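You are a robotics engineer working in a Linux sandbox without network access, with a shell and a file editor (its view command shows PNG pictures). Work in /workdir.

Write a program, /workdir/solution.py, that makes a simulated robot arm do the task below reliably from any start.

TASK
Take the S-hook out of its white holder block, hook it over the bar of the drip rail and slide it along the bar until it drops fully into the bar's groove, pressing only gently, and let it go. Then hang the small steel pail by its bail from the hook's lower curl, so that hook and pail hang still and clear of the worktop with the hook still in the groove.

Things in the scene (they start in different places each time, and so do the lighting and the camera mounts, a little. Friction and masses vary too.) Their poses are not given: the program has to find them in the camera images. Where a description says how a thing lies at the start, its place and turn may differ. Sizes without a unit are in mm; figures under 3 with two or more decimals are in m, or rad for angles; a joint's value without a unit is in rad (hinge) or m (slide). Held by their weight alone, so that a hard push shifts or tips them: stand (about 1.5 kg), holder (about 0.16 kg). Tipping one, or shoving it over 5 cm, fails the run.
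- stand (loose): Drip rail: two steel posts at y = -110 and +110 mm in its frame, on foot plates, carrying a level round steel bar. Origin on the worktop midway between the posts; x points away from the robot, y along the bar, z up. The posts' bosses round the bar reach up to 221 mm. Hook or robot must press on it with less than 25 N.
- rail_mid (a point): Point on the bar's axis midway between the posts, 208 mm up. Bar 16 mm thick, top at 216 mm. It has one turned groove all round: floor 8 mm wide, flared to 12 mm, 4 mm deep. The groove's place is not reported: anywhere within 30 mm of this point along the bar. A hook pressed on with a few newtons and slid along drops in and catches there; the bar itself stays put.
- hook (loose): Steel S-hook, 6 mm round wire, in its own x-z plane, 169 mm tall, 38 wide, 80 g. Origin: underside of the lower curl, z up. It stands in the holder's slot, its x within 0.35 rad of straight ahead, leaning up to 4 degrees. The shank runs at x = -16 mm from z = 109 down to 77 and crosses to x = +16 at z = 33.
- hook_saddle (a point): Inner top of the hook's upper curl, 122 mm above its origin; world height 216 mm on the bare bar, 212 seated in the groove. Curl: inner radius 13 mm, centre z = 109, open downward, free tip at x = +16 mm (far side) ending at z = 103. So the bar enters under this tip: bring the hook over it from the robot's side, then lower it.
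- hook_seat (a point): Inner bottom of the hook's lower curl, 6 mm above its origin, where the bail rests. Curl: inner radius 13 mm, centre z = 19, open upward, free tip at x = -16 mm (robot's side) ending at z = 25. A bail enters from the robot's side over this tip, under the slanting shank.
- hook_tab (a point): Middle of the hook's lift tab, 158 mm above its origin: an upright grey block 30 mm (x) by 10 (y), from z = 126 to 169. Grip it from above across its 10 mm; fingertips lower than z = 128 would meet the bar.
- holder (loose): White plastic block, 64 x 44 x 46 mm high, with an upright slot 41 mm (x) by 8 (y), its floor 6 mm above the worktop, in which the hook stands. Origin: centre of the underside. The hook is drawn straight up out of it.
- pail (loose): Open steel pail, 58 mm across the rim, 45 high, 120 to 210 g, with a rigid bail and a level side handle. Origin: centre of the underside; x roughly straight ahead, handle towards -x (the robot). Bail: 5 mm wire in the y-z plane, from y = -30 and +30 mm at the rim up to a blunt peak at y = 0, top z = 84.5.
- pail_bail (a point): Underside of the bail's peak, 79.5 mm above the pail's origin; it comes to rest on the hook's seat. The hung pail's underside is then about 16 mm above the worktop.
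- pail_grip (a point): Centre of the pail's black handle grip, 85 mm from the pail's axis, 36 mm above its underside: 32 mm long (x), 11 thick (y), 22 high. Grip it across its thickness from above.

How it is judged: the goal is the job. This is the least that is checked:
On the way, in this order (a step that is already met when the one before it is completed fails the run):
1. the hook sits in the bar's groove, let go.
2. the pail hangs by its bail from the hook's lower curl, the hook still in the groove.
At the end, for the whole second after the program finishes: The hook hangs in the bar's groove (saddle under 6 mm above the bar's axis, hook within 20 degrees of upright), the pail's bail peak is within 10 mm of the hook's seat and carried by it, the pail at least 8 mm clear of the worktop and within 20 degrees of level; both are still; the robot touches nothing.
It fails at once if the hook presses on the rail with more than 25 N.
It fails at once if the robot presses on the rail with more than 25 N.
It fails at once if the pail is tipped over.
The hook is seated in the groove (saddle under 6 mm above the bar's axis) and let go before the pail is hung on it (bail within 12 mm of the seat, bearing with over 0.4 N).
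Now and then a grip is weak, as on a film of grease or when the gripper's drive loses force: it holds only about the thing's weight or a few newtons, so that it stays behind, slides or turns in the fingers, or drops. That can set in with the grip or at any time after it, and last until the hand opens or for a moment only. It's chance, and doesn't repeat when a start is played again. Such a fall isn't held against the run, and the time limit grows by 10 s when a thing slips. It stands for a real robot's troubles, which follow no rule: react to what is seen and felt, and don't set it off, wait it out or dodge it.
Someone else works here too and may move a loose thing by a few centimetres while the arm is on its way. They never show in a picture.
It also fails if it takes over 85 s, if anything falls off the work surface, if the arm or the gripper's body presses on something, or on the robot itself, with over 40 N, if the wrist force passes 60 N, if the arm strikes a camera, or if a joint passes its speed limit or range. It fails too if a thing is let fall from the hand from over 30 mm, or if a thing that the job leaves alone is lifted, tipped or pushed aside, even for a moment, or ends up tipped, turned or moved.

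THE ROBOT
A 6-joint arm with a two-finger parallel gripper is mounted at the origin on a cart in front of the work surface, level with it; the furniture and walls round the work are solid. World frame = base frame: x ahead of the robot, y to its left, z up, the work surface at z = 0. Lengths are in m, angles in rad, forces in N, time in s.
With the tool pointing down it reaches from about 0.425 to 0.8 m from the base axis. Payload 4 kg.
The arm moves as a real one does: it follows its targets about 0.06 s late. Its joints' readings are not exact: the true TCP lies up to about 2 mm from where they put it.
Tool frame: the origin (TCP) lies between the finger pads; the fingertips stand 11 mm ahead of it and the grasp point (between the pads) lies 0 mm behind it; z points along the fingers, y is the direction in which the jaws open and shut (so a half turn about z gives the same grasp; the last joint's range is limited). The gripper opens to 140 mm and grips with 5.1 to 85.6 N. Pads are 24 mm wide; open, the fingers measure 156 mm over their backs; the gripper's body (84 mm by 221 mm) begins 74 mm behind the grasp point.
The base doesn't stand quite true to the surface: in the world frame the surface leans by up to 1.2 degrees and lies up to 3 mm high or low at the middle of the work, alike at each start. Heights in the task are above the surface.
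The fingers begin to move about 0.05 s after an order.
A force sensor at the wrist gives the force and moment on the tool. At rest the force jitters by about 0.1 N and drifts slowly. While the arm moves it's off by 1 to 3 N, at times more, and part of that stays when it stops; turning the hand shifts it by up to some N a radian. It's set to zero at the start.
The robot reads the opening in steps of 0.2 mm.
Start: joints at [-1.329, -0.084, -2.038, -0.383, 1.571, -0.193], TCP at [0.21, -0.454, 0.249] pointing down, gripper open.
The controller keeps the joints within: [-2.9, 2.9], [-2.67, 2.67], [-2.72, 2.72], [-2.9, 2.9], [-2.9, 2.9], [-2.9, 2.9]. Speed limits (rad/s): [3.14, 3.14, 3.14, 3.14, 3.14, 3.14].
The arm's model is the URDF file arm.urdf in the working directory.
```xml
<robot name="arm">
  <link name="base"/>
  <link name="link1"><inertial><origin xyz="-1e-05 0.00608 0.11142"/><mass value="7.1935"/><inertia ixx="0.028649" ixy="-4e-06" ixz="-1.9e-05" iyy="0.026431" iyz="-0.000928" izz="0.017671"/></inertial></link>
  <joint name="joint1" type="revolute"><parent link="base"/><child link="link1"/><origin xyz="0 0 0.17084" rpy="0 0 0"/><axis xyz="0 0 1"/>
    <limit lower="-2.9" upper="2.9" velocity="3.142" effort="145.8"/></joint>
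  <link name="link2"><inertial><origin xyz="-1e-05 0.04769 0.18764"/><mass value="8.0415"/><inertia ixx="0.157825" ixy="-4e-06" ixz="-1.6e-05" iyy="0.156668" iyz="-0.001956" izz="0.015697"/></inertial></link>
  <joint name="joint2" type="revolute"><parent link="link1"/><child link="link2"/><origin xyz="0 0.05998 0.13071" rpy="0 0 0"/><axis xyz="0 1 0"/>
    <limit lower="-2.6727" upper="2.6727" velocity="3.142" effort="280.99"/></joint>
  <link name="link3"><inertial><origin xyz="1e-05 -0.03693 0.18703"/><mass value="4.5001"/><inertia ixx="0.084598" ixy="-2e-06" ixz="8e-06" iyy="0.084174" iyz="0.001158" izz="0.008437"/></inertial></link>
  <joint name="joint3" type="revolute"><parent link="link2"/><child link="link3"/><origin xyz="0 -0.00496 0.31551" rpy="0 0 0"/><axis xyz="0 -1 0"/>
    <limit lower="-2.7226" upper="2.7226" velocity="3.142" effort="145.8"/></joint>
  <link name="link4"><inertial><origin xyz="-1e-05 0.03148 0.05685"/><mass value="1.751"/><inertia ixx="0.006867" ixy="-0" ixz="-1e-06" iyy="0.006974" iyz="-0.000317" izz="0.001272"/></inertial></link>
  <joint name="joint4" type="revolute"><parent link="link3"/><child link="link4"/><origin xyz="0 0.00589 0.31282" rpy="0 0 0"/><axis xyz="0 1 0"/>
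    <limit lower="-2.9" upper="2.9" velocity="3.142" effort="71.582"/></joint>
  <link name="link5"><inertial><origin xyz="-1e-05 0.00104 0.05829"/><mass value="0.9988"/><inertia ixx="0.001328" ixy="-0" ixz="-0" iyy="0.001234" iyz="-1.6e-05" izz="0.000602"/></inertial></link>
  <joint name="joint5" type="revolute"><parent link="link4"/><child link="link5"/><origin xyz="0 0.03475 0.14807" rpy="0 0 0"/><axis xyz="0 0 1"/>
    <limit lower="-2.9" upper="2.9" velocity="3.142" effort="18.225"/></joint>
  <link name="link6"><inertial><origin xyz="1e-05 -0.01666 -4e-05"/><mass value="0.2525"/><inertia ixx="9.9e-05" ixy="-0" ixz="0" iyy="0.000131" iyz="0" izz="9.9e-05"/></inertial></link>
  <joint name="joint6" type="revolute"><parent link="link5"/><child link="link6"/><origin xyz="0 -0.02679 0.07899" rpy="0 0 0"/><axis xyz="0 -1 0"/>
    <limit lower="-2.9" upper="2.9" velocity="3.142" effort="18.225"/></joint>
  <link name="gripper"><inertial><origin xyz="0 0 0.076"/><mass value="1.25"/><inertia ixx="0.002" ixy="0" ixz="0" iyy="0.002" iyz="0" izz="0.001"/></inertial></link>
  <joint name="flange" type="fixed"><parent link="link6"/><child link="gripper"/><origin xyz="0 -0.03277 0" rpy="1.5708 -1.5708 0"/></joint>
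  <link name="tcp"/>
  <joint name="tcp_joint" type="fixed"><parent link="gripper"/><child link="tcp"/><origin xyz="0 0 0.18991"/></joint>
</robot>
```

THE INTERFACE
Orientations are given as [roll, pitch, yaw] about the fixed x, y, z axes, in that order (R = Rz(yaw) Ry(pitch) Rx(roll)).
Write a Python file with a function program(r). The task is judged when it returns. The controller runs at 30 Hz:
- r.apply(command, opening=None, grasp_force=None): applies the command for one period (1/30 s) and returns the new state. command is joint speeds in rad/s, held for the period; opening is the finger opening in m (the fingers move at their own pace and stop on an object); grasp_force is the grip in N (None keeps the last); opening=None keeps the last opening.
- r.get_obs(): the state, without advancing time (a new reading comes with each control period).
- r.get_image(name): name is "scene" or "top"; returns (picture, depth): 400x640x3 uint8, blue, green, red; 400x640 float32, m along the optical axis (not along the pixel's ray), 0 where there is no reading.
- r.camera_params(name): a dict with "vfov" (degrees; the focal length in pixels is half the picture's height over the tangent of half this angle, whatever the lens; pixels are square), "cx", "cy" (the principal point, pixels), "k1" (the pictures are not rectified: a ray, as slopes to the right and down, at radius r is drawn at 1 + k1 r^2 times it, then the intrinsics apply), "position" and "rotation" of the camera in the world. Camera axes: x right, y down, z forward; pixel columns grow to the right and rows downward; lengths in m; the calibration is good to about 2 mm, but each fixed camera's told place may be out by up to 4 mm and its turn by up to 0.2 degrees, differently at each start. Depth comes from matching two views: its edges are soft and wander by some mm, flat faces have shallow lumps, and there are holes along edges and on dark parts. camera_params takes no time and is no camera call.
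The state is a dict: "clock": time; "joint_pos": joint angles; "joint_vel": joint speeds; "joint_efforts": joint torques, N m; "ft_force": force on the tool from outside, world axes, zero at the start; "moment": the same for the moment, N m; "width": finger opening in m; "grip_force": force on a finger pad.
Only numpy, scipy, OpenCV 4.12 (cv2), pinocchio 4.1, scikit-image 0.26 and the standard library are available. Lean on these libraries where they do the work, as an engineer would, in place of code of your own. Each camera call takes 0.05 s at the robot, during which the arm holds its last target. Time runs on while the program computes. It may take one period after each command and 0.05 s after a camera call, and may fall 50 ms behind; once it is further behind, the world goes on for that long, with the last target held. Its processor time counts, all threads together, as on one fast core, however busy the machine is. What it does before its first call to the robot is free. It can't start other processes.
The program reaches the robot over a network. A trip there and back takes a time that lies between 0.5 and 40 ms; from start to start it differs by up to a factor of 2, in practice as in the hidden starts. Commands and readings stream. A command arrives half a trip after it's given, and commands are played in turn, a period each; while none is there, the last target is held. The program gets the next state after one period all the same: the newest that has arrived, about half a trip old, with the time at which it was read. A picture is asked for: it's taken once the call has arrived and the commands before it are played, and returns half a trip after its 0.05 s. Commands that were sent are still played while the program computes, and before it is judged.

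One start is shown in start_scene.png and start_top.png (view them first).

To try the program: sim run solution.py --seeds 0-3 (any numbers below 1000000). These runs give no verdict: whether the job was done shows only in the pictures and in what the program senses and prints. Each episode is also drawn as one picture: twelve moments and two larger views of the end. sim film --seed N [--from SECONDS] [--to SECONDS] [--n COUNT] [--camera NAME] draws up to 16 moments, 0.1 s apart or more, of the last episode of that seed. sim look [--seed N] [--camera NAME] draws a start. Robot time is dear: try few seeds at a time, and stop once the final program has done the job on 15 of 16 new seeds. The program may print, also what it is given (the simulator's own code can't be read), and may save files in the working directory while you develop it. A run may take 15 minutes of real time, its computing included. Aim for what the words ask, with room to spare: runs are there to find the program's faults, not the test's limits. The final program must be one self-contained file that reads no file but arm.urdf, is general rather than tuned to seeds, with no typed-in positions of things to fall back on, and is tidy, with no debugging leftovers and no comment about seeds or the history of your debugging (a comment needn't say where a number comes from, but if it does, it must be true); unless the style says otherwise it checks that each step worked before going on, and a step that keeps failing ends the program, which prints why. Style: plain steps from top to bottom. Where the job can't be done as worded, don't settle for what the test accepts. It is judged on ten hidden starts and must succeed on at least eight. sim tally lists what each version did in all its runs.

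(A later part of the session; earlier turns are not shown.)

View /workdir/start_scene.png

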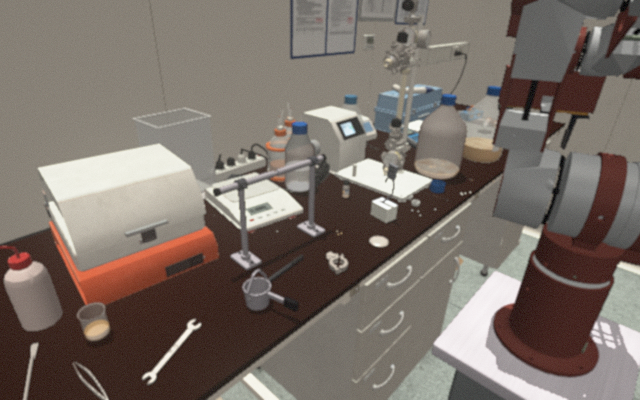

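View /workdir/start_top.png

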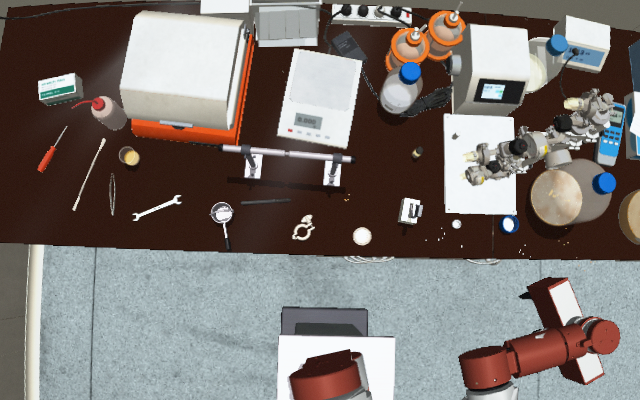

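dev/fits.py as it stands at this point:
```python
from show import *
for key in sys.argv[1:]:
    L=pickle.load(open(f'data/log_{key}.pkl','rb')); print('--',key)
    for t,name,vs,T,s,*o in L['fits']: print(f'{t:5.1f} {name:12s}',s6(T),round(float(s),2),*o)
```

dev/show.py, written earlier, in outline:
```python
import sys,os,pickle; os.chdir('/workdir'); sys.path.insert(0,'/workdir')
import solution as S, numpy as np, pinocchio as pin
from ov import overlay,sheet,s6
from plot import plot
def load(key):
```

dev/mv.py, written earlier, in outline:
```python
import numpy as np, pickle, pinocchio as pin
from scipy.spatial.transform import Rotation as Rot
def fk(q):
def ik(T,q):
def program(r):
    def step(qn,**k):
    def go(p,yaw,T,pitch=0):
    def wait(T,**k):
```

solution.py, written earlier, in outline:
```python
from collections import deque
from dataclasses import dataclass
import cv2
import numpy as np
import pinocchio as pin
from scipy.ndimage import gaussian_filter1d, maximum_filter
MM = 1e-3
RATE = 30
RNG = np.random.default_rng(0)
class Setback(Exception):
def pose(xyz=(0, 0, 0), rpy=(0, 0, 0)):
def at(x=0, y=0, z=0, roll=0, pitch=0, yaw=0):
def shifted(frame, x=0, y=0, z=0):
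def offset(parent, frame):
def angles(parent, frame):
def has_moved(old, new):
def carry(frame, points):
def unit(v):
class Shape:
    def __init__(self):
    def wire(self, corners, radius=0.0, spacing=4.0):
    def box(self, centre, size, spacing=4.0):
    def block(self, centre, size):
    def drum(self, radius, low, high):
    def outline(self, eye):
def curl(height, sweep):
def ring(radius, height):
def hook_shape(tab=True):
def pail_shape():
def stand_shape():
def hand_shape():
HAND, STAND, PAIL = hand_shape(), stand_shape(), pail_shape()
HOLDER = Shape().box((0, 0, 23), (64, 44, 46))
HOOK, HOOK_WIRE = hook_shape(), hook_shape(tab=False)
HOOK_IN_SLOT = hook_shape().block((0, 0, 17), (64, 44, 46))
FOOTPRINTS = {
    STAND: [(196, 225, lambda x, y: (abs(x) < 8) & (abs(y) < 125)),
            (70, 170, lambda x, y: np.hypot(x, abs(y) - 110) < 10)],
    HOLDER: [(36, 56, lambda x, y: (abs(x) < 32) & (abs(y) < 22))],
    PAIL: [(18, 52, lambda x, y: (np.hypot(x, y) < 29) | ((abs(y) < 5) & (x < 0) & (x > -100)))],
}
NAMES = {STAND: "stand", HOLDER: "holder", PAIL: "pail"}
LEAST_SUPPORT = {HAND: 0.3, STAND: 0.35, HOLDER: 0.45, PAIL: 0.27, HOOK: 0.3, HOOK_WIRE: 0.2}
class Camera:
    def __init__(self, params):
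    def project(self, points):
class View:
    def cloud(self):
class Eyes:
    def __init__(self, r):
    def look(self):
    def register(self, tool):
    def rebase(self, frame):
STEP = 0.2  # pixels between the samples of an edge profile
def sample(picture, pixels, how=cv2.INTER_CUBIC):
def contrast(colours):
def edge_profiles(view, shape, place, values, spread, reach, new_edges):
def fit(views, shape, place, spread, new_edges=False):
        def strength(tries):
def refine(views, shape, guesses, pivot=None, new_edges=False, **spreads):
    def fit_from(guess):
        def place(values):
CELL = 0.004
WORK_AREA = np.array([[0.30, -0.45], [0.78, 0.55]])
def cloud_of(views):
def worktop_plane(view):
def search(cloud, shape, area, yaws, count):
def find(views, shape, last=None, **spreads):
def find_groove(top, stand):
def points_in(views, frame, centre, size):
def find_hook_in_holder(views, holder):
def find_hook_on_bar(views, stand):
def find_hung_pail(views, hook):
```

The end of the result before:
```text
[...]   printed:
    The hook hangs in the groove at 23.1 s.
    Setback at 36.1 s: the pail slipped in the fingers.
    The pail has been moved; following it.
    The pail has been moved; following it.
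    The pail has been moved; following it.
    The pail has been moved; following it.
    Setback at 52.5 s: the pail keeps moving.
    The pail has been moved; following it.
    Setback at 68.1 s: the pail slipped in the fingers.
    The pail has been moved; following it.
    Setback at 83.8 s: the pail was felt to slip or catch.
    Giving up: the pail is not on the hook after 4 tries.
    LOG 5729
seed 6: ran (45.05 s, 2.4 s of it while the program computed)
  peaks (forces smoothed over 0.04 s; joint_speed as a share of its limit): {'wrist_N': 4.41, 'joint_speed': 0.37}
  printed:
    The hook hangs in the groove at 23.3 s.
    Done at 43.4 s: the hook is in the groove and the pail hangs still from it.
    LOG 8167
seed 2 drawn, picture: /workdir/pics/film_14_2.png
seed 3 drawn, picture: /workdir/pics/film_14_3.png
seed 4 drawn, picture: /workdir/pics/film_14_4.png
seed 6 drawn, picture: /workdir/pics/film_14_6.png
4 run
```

```bash
cd /workdir/dev; python3 fits.py 5729 6154; python3 show.py 6154 28 41; cp ../pics/p.png ../pics/p2.png; python3 show.py 5729 23 55 PAIL
```

View /workdir/pics/a.png

View /workdir/pics/p2.png

```text
-- 5729
  3.2 HAND         [433.8  49.9 212.9 179.9  -0.5   0. ] 1.51
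  3.2 HAND         [437.1  49.6 215.2 179.9  -0.5   0. ] 0.85
  3.2 STAND        [625.8 107.8   1.6   0.    0.   -5.8] 0.92 [0.34, 0.17, 0.1]
  3.2 STAND        [625.7 107.8   0.    0.    0.   -5.8] 0.92 [0.92, 0.12]
  3.2 HOLDER       [ 503.7 -143.4    0.     0.    -0.    12.7] 1.17 [0.35, 0.29, 0.27]
  3.2 HOOK_IN_SLOT [ 506.2 -142.8    6.2    0.1   -6.4   12.8] 0.74 [0.24]
  3.2 HOOK_IN_SLOT [ 506.4 -142.8    6.2    0.1   -6.4   12.8] 0.74 [0.23]
  5.7 HOLDER       [ 503.9 -143.7    0.     0.    -0.    13.1] 1.04 [1.04, 0.57]
  7.2 HOLDER       [ 503.8 -143.6    0.     0.    -0.    13. ] 1.07 [1.07, 0.57]
 11.0 HOOK_WIRE    [569.4 105.6 121.9   0.    0.7  -5.8] 0.62 [0.62]
 11.0 STAND        [625.4 108.1   0.    0.    0.   -5.9] 0.67 [0.67, 0.28]
 23.1 STAND        [625.7 108.    0.    0.    0.   -5.8] 0.93 [0.93, 0.24]
 23.1 HOOK         [633.  112.5  89.2  -0.3  -3.   -8.9] 0.62 [0.62, 0.61]
 23.1 PAIL         [476.9 387.7   0.    0.   -0.    3.7] 0.65 [0.29, 0.16, 0.13]
 26.4 PAIL         [476.4 388.3   0.    0.   -0.    3.6] 0.58 [0.58, 0.06]
 27.9 PAIL         [476.4 387.5   0.    0.   -0.    3.4] 0.66 [0.54, 0.04]
 29.9 PAIL         [475.9 387.7  30.4  -0.1   0.7   3.1] 0.63 [0.62, 0.41]
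 33.6 PAIL         [568.5 118.2  29.2  -0.1   5.4  -6.4] 0.4 [0.38, 0.35]
 38.8 STAND        [625.7 107.9   0.    0.    0.   -5.8] 0.91 [0.9, 0.37]
 38.8 HOOK         [631.4 113.4  89.8  -0.1  -2.4  -8.4] 0.63 [0.63, 0.62]
 38.8 PAIL         [607.3 130.9  18.3   5.5  15.1 -15.9] 0.12 []
 38.8 PAIL         [567.  117.8   0.    0.    0.   -8.2] 0.55 [0.31, 0.15, 0.13]
 41.1 PAIL         [567.6 120.8   0.    0.    0.   -6.5] 0.39 [0.38, 0.36]
 42.6 PAIL         [681.9  13.2   0.    0.    0.   -3.9] 0.42 [0.36, 0.11]
 43.7 PAIL         [569.6 119.    0.    0.    0.   -0.5] 0.41 [0.26, 0.18]
 44.6 PAIL         [567.7 120.2   0.    0.    0.   -6.6] 0.41 [0.41, 0.38]
 45.5 PAIL         [569.  119.    0.    0.    0.   -1.6] 0.43 [0.43, 0.14]
 46.4 PAIL         [569.4 118.8   0.    0.    0.   -2. ] 0.41 [0.4, 0.38]
 47.9 PAIL         [682.1  13.4   0.    0.    0.   -3.8] 0.44 [0.36, 0.36]
 49.0 PAIL         [568.7 119.5   0.    0.    0.   -0. ] 0.43 [0.25, 0.16]
 49.9 PAIL         [569.4 118.9   0.    0.    0.   -1.6] 0.4 [0.39, 0.38]
 51.4 PAIL         [684.   12.    0.    0.    0.   -4.5] 0.42 [0.35, 0.09]
 52.5 PAIL         [569.4 119.4   0.    0.    0.   -0.6] 0.43 [0.25, 0.15]
 55.3 STAND        [625.7 108.    0.    0.    0.   -5.9] 0.92 [0.92, 0.18]
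 55.3 HOOK         [632.8 112.6  89.3  -0.3  -2.9  -8.3] 0.62 [0.62, 0.61]
 55.3 PAIL         [606.5 128.7  18.2   4.2  15.9 -17.9] 0.13 []
 55.3 PAIL         [566.4 118.8   0.    0.    0.   -6.9] 0.56 [0.31, 0.17, 0.13]
 57.5 PAIL         [568.8 118.8   0.    0.    0.   -9.3] 0.39 [0.39, 0.37]
 58.9 PAIL         [683.7  12.7   0.    0.    0.   -4. ] 0.41 [0.36, 0.1]
 60.1 PAIL         [569.  117.4   0.    0.    0.   -2.4] 0.39 [0.23, 0.17]
 61.0 PAIL         [569.1 118.8   0.    0.    0.   -1.1] 0.39 [0.39, 0.33]
 62.4 PAIL         [566.4 119.2   0.    0.    0.   -6.9] 0.36 [0.36, 0.21]
 64.3 PAIL         [567.9 117.3  27.8  -0.    4.   -2.6] 0.39 [0.38, 0.31]
 65.6 PAIL         [568.4 118.6  29.6  -0.1   5.2  -6.4] 0.4 [0.38, 0.37]
 70.8 STAND        [625.7 107.8   0.    0.    0.   -5.8] 0.92 [0.91, 0.38]
 70.8 HOOK         [631.5 113.3  89.7  -0.2  -2.4  -8.1] 0.63 [0.63, 0.62]
 70.8 PAIL         [606.  129.8  18.1   4.5  15.9 -17. ] 0.15 []
 70.8 PAIL         [566.3 119.9   0.    0.    0.   -5.9] 0.57 [0.32, 0.18, 0.12]
 73.0 PAIL         [683.9  12.6   0.    0.    0.   -4.6] 0.39 [0.39, 0.39]
 74.0 PAIL         [569.1 118.8   0.    0.    0.   -1.3] 0.38 [0.25, 0.17]
 74.9 PAIL         [569.  118.9   0.    0.    0.   -0.3] 0.41 [0.4, 0.23]
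 76.3 PAIL         [565.4 119.9   0.    0.    0.   -0.2] 0.38 [0.37, 0.25]
 78.3 PAIL         [566.2 120.3  26.9  -0.    2.5  -1.2] 0.42 [0.41, 0.39]
 79.8 PAIL         [568.6 121.   30.2  -0.    2.2  -5.6] 0.4 [0.39, 0.38]
 79.8 STAND        [625.6 107.8   0.    0.    0.   -6. ] 1.02 [1.02, 0.43]
 86.6 STAND        [625.7 107.8   0.    0.    0.   -5.8] 0.92 [0.92, 0.2]
 86.6 HOOK         [631.3 113.4  89.5  -0.2  -2.3  -8.4] 0.62 [0.62, 0.61]
 86.6 PAIL         [593.5 115.7  18.9   0.2  19.2  -6.9] 0.28 []
-- 6154
  3.2 HAND         [437.9  45.7 213.5 179.9  -0.5   0. ] 1.62
  3.2 HAND         [437.9  50.2 215.3 179.9  -0.5   0. ] 0.82
  3.2 STAND        [612.2  63.6   0.3   0.   -0.    1.1] 0.9 [0.28, 0.17, 0.17]
  3.2 STAND        [599.6  85.5   0.    0.   -0.    1.2] 0.89 [0.89, 0.27]
  3.2 HOLDER       [ 483.  -182.8    0.     0.    -0.     9.9] 1.17 [0.38, 0.35, 0.32]
  3.2 HOOK_IN_SLOT [ 484.4 -182.6    6.2    0.1   -6.     9.9] 0.76 [0.75]
  3.2 HOOK_IN_SLOT [ 484.4 -182.6    6.1    0.1   -6.     9.9] 0.75 [0.75]
  5.8 HOLDER       [ 483.2 -183.5    0.     0.    -0.    10.3] 0.92 [0.92, 0.12]
  7.3 HOLDER       [ 483.1 -183.3    0.     0.    -0.     9.8] 0.91 [0.91, 0.21]
 11.2 HOOK_WIRE    [545.5  74.4 121.4   0.   -0.2   1.2] 0.4 [0.4]
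 11.2 STAND        [599.5  85.3   0.    0.   -0.    1.1] 0.67 [0.66, 0.24]
 23.5 STAND        [599.7  85.5   0.    0.   -0.    1.2] 0.89 [0.89, 0.3]
 23.5 HOOK         [606.9  58.6  89.1  -0.4  -3.1   0.4] 0.59 [0.59, 0.58]
 23.5 PAIL         [441.  362.4   0.    0.   -0.    1.3] 0.7 [0.24, 0.15, 0.07]
 26.6 PAIL         [440.7 362.4   0.    0.   -0.    1.7] 0.69 [0.69, 0.02]
 28.1 PAIL         [440.6 362.    0.    0.   -0.    1.4] 0.82 [0.82, 0.04]
 30.1 PAIL         [441.3 362.5  31.    0.   -0.1   0.8] 0.67 [0.64, 0.39]
 34.0 PAIL         [545.2  58.8  36.1   0.   -0.9   1.3] 0.44 [0.44, 0.26]
 34.0 STAND        [599.6  85.3   0.    0.   -0.    1.1] 0.92 [0.92, 0.15]
 41.0 STAND        [599.5  85.4   0.    0.   -0.    1.2] 0.88 [0.88, 0.09]
 41.0 HOOK         [600.2  59.1  88.8  -0.8  -0.2  -1.5] 0.51 [0.5, 0.5]
 41.0 PAIL         [602.4  60.8  17.8   1.   -0.9   6. ] 0.48 []
 41.7 PAIL         [603.3  60.2  17.    0.2  -1.9   6. ] 0.48 []
 42.1 PAIL         [603.1  60.   16.8   0.   -1.5   5.5] 0.48 []
 42.6 PAIL         [603.2  60.   16.7  -0.1  -1.8   5.9] 0.49 []
 43.0 PAIL         [603.4  60.3  17.    0.4  -1.9   5.8] 0.48 []
```

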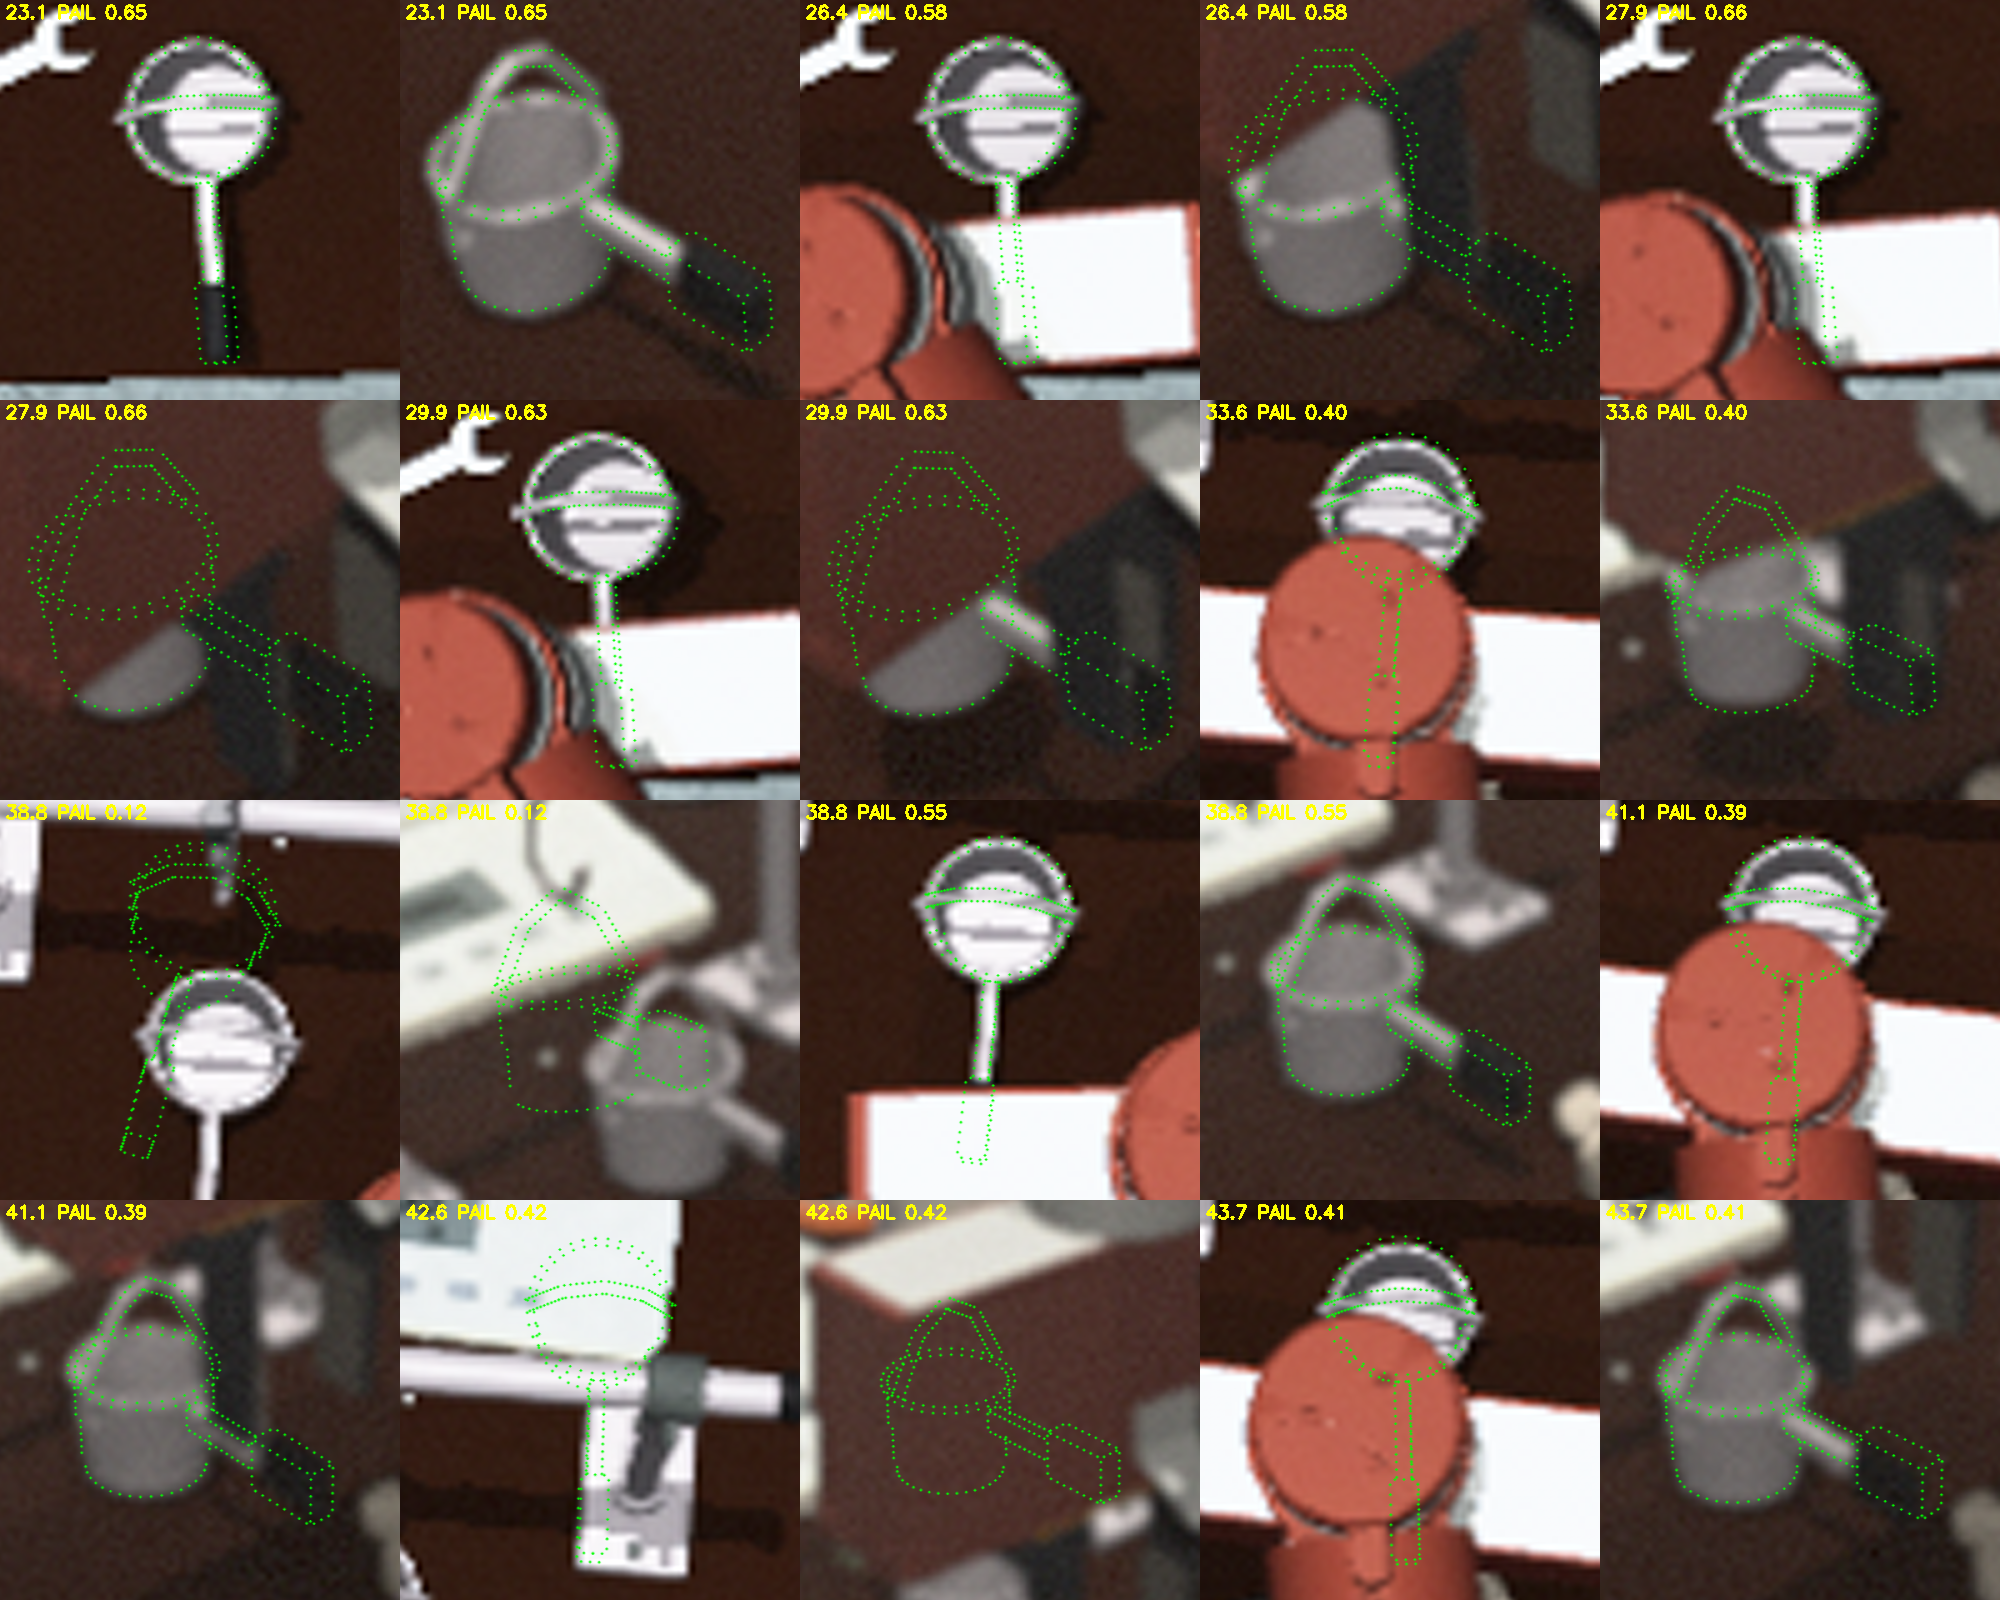

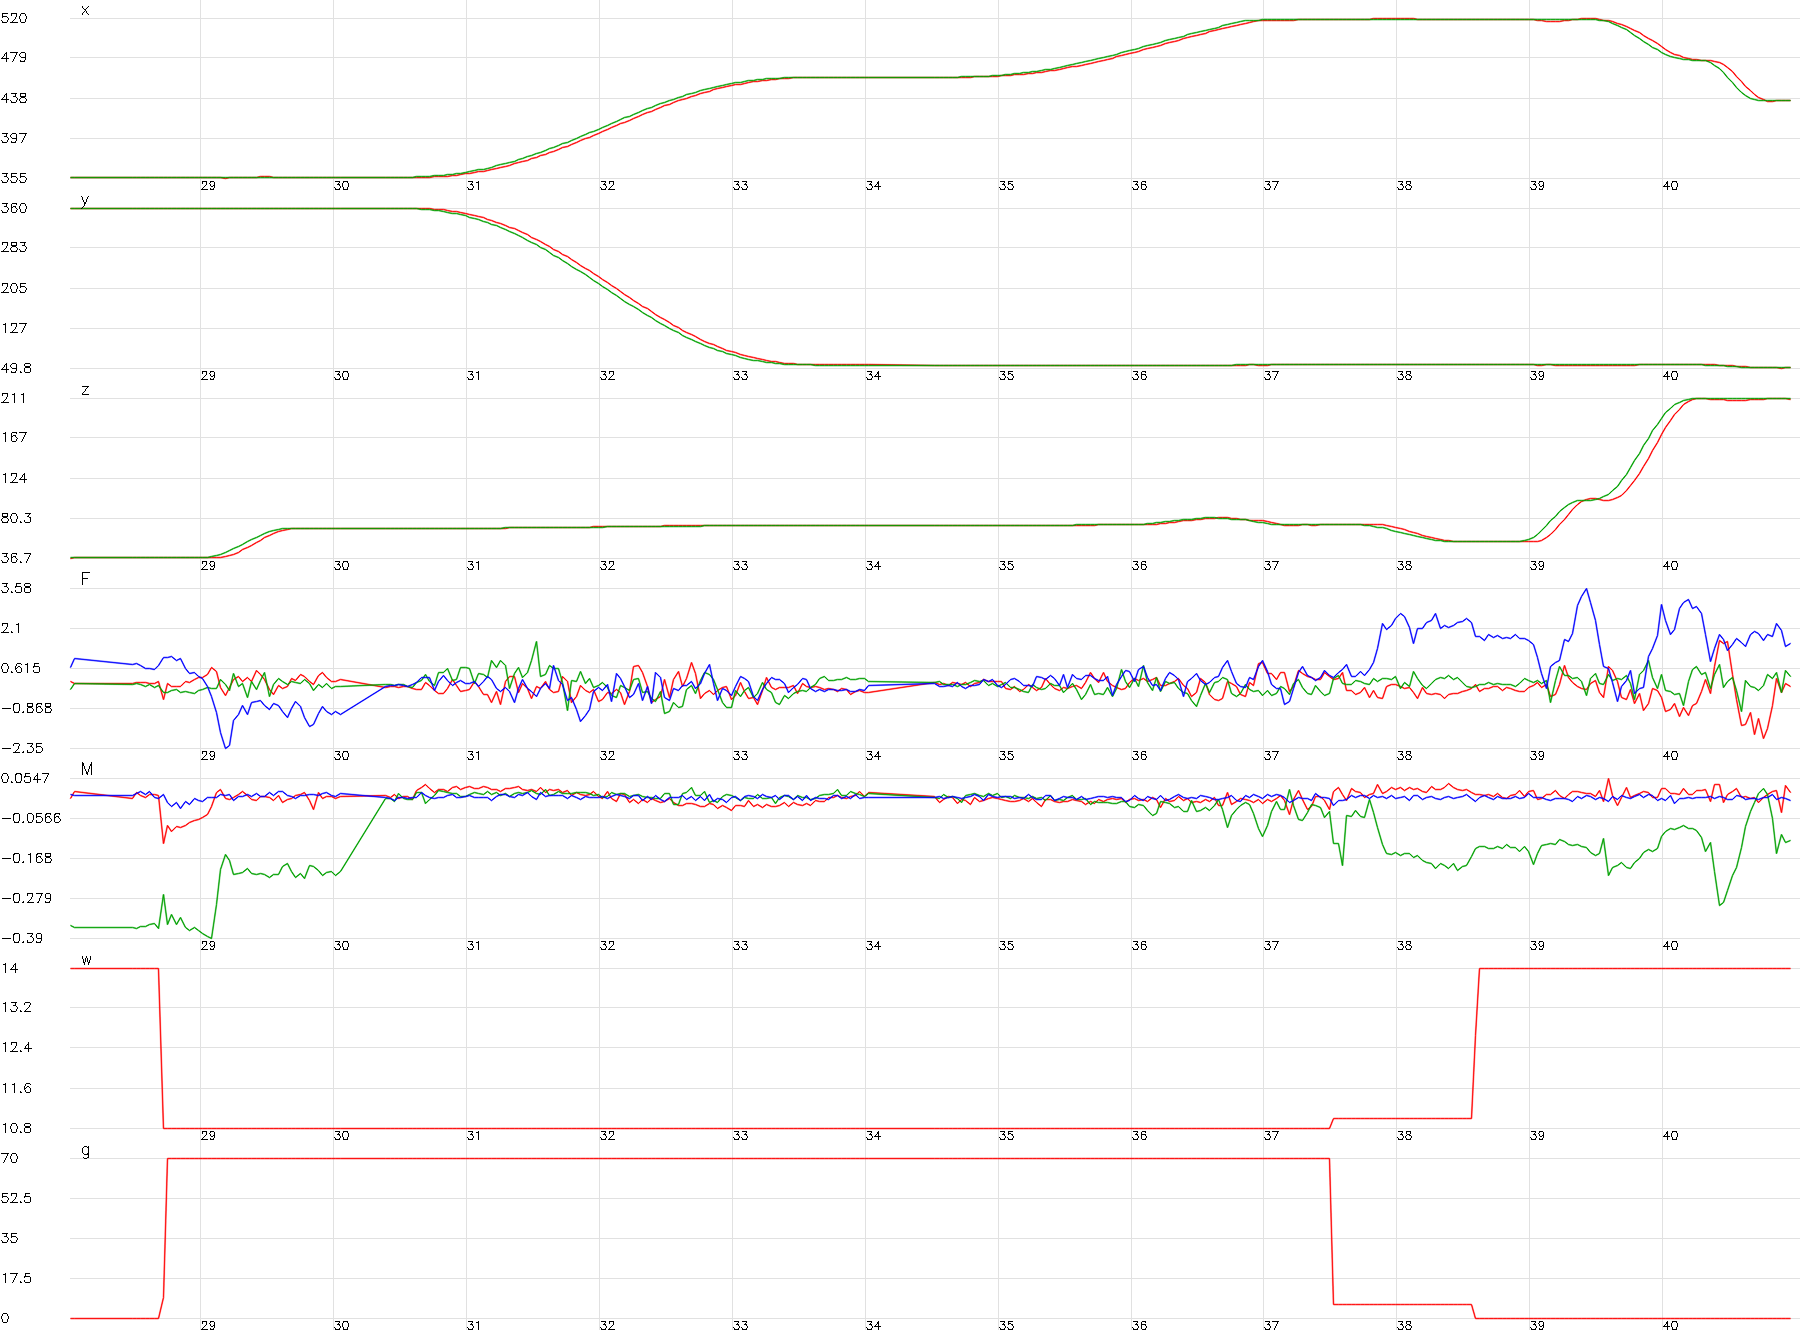

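```bash
cd /workdir/dev; cat > t3.py <<'E'
from show import *
from mv import fk
from solution import at,offset,angles
import itertools
cases=[]
for key in ('5729','6154','0987','8167'):
    L=load(key); st=L['steps']; base=st[-1][3]; t=np.array([s[0]['clock'] for s in st]); w=np.array([s[0]['width'] for s in st])
    F=[f for f in L['fits'] if f[1]=='PAIL']; pail=F[0][3]
    i=np.where((t>F[0][0])&(w<.012))[0][0]+6; held=(base*fk(st[i][0]['joint_pos'])).actInv(pail)
    for f in [f for f in F if f[0]>t[i]][:2]:
        V=[view(L,*x) for x in f[2]]; cases.append((key,V,base*fk(L['shots'][f[2][0][0]][3]['joint_pos'])*held))
    j=np.where((t>t[i])&(w>.012))[0][0]; M=np.array([s[4][1] for s in st[i:j]]); m=np.convolve(M,np.ones(8)/8,'valid')
    print(key,' '.join('%d'%(x*1e3) for x in m[::8]))
def pail2(bail=True):
    sh=S.Shape().wire(S.ring(28.2,44),1.4).wire(S.ring(24,0),spacing=2)
    sh.solids.append(lambda p:(lambda r,z:((r<23.8)&(z>0)&(z<42)).any(1,keepdims=True)&(r>28)&(z<44))(np.hypot(p[...,0],p[...,1]),p[...,2]))
    sh.wire([(0,0,4),(0,0,22)],25.2,spacing=3).wire([(0,0,22),(0,0,40)],27,spacing=3)
    if bail: sh.wire([(0,-30,45),(0,-16.5,71.5),(0,0,82),(0,16.5,71.5),(0,30,45)],2.5,spacing=3)
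    return sh.box((-49,0,36),(40,6,10),spacing=3).box((-85,0,36),(32,11,22))
g=at(-85,0,36)
ep=S.edge_profiles
for nm,sh in (('old',S.PAIL),('inner',pail2()),('nobail',pail2(False))):
  for sat in (0,1):
    S.edge_profiles=ep if not sat else (lambda *a:(lambda p,m:(2*(1-np.exp(-p)),m))(*ep(*a)))
    print(nm,sat)
    for key,V,E in cases:
        T,s=S.refine(V,sh,[E*g*at(pitch=x)*g.inverse() for x in (0,.15,.3)],g,x=4,y=4,z=4,pitch=.1,yaw=.04)
        T2,s2=S.refine(V,sh,[E],g,x=3,y=3,z=2)
        print('  ',key,offset(E*at(z=82),T*at(z=82)).round(1),np.degrees(angles(E,T)).round(1),round(s,2),'|',offset(E,T2).round(1),round(s2,2))
E
OMP_NUM_THREADS=1 python3 t3.py
```

```text
5729 -355 -274 -276 -275 -67 11 11 13 15 8 8 6 0 6 1 10 10 0 -18 20 322 252 182 138 137
6154 -343 -198 -206 -207 -79 2 10 10 14 12 8 5 0 2 1 -2 3 11 1 7 1 -3 -8 -17 -27 -30 -32 -52 -30 -83 -69 -160 -189
0987 -318 -192 -198 -198 -74 -23 -8 18 37 22 14 12 13 3 9 11 6 3 0 1 3 5 2 6 11 7 8 8 8 -3 6 11 10 9 11 7 3 0 1 2 2 -15 -117
8167 -338 -196 -202 -203 -71 17 18 15 13 5 0 -2 -5 -1 2 3 4 9 12 -1 -1 0 0 -13 -12 -7 -1 -1 -3 -6 -4 0 7 7 7 -6 -107
old 0
   5729 [ 0.1  0.2 -1.5] [-0.   0.6 -0.8] 0.63 | [-0.6  0.4 -0.6] 0.61
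   5729 [ 5.6 -0.9 -6.2] [-0.1  5.4 -0.4] 0.39 | [-1.8  0.4 -0.7] 0.35
   6154 [ 0.3  0.1 -0.8] [-0.  -0.1 -0.4] 0.67 | [ 0.2  0.3 -0.5] 0.66
   6154 [0.6 1.1 0.1] [0.  0.5 0.1] 0.43 | [0.4 1.  0.6] 0.44
   0987 [ 0.7 -0.6 -1.6] [-0.   0.2 -0. ] 0.46 | [ 0.6 -0.5 -0.5] 0.46
   0987 [ 0.9  2.3 -0.2] [-0.   0.1  0.2] 0.48 | [ 0.8  2.  -0.1] 0.47
   8167 [-0.3  0.3  0.8] [-0.  -0.7 -0.2] 0.54 | [ 0.1 -0.2 -0. ] 0.54
   8167 [ 0.6  1.3 -0.1] [-0.  -0.1  0.2] 0.4 | [ 0.6  1.2 -0.5] 0.4
old 1
   5729 [ 0.5  0.3 -2.2] [-0.1  1.3 -0.6] 0.45 | [-0.5  0.9 -0.6] 0.43
   5729 [ 5.3 -0.6 -5.5] [-0.1  5.  -0.4] 0.34 | [-0.5  1.4 -0.4] 0.31
   6154 [ 0.6 -0.  -1.2] [-0.   0.  -0.8] 0.5 | [ 0.6  0.8 -0.3] 0.48
   6154 [0.1 1.4 1. ] [-0.  -0.8  0.2] 0.39 | [0.2 0.9 0.3] 0.39
   0987 [ 0.2 -0.4 -1.8] [-0.   0.1 -0.2] 0.38 | [-0.1  0.3 -0.6] 0.38
   0987 [ 0.9  2.3 -0.2] [-0.  0.  0.] 0.38 | [ 0.8  2.3 -0.2] 0.38
   8167 [-0.2  0.3  0.5] [-0.  -0.7 -0.2] 0.45 | [0.4 0.3 0.1] 0.45
   8167 [ 0.8  1.3 -0.8] [-0.   0.3  0.1] 0.36 | [ 0.2  0.8 -0.7] 0.37
inner 0
   5729 [-0.3  0.  -1.5] [-0.   0.1 -0.5] 0.66 | [-0.3  0.  -1.3] 0.65
   5729 [ 5.5 -0.7 -5.5] [-0.   5.3 -0.3] 0.45 | [-2.2  0.7 -0.7] 0.41
   6154 [ 0.7 -0.2 -1.4] [-0.   0.4 -0.7] 0.74 | [ 0.1  0.  -0.4] 0.73
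   6154 [ 0.6  0.9 -0.4] [-0.   1.3 -0. ] 0.48 | [-0.2  0.9  0.1] 0.47
   0987 [ 0.7 -0.4 -2. ] [-0.   0.2 -0. ] 0.5 | [ 0.  -0.1 -1.2] 0.5
   0987 [ 1.7  2.  -1.3] [0.1 2.1 0.4] 0.51 | [ 0.4  2.  -0.2] 0.48
   8167 [ 0.6 -0.1  0.4] [0.  0.7 0.3] 0.59 | [0.2 0.3 0.2] 0.59
   8167 [ 6.5 -1.  -4.2] [-0.2  5.4 -0.6] 0.45 | [ 0.   1.2 -0.3] 0.43
inner 1
   5729 [-0.3  0.1 -1.6] [-0.   0.1 -0.6] 0.47 | [-0.4  0.5 -0.7] 0.46
   5729 [ 5.2 -0.5 -5.6] [-0.   4.9 -0.3] 0.37 | [-1.9  0.9 -0.6] 0.35
   6154 [ 0.7 -0.2 -1.5] [-0.   0.3 -0.7] 0.55 | [ 0.1  0.1 -0.4] 0.53
   6154 [ 1.1  1.3 -0.2] [0.  1.2 0.2] 0.42 | [0.1 1.1 0.2] 0.4
   0987 [-0.2  0.3 -1.3] [-0.   0.1  0. ] 0.41 | [-0.3  0.3 -0.8] 0.41
   0987 [ 1.6  2.4 -1.2] [-0.   1.5  0.3] 0.41 | [0.6 2.1 0.1] 0.38
   8167 [-0.1  0.4  0.4] [-0.  -0.2 -0.2] 0.49 | [ 0.2  0.3 -0.1] 0.49
   8167 [ 6.6 -1.  -4.9] [-0.2  5.6 -0.5] 0.4 | [ 0.2  1.1 -0.5] 0.39
nobail 0
   5729 [ 0.3 -0.  -1.6] [-0.   0.5 -0.5] 0.7 | [-0.7  0.2 -1. ] 0.68
   5729 [-0.2  0.6 -2. ] [-0.   1.8 -0.3] 0.51 | [-2.1  0.7 -0.8] 0.5
   6154 [ 1.1  0.1 -1.7] [-0.1  1.5 -0.5] 0.74 | [-0.4  0.1 -0.6] 0.74
   6154 [ 2.9  1.  -1.1] [-0.   2.7 -0. ] 0.56 | [-0.4  1.   0.3] 0.53
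   0987 [ 1.7 -0.4 -2.2] [-0.   0.8 -0.1] 0.55 | [ 0.8 -0.1 -1. ] 0.53
   0987 [ 2.7  2.  -1.9] [0.1 2.6 0.4] 0.54 | [-0.6  1.8 -0. ] 0.51
   8167 [ 0.6  0.2 -0.3] [-0.   0.3 -0.1] 0.62 | [0.5 0.3 0. ] 0.63
   8167 [ 1.3  0.8 -1.3] [-0.   2.1  0.2] 0.48 | [-0.9  0.9 -0.5] 0.49
nobail 1
   5729 [ 0.8  0.1 -2.1] [-0.   0.7 -0.4] 0.51 | [-0.1  0.4 -0.7] 0.49
   5729 [ 0.2  1.7 -1.7] [-0.   1.5 -0. ] 0.43 | [-1.6  1.4 -0.3] 0.42
   6154 [ 0.8 -0.1 -1.5] [-0.   0.4 -0.9] 0.56 | [-0.9  0.3 -0.5] 0.53
   6154 [ 1.7  1.  -0.8] [0.  1.8 0.2] 0.47 | [-0.5  1.   0.3] 0.45
   0987 [ 1.9 -0.2 -2.5] [-0.   0.9 -0.2] 0.45 | [ 0.5  0.1 -0.6] 0.44
   0987 [ 2.6  2.2 -2.2] [0.1 2.7 0.5] 0.43 | [-0.5  1.8 -0.1] 0.41
   8167 [-0.   0.2  0.1] [-0.  -0.2 -0.3] 0.51 | [ 0.5  0.3 -0.1] 0.51
   8167 [-0.4  0.2 -1.4] [-0.   0.7 -0.2] 0.42 | [-1.   0.7 -0.7] 0.43
```

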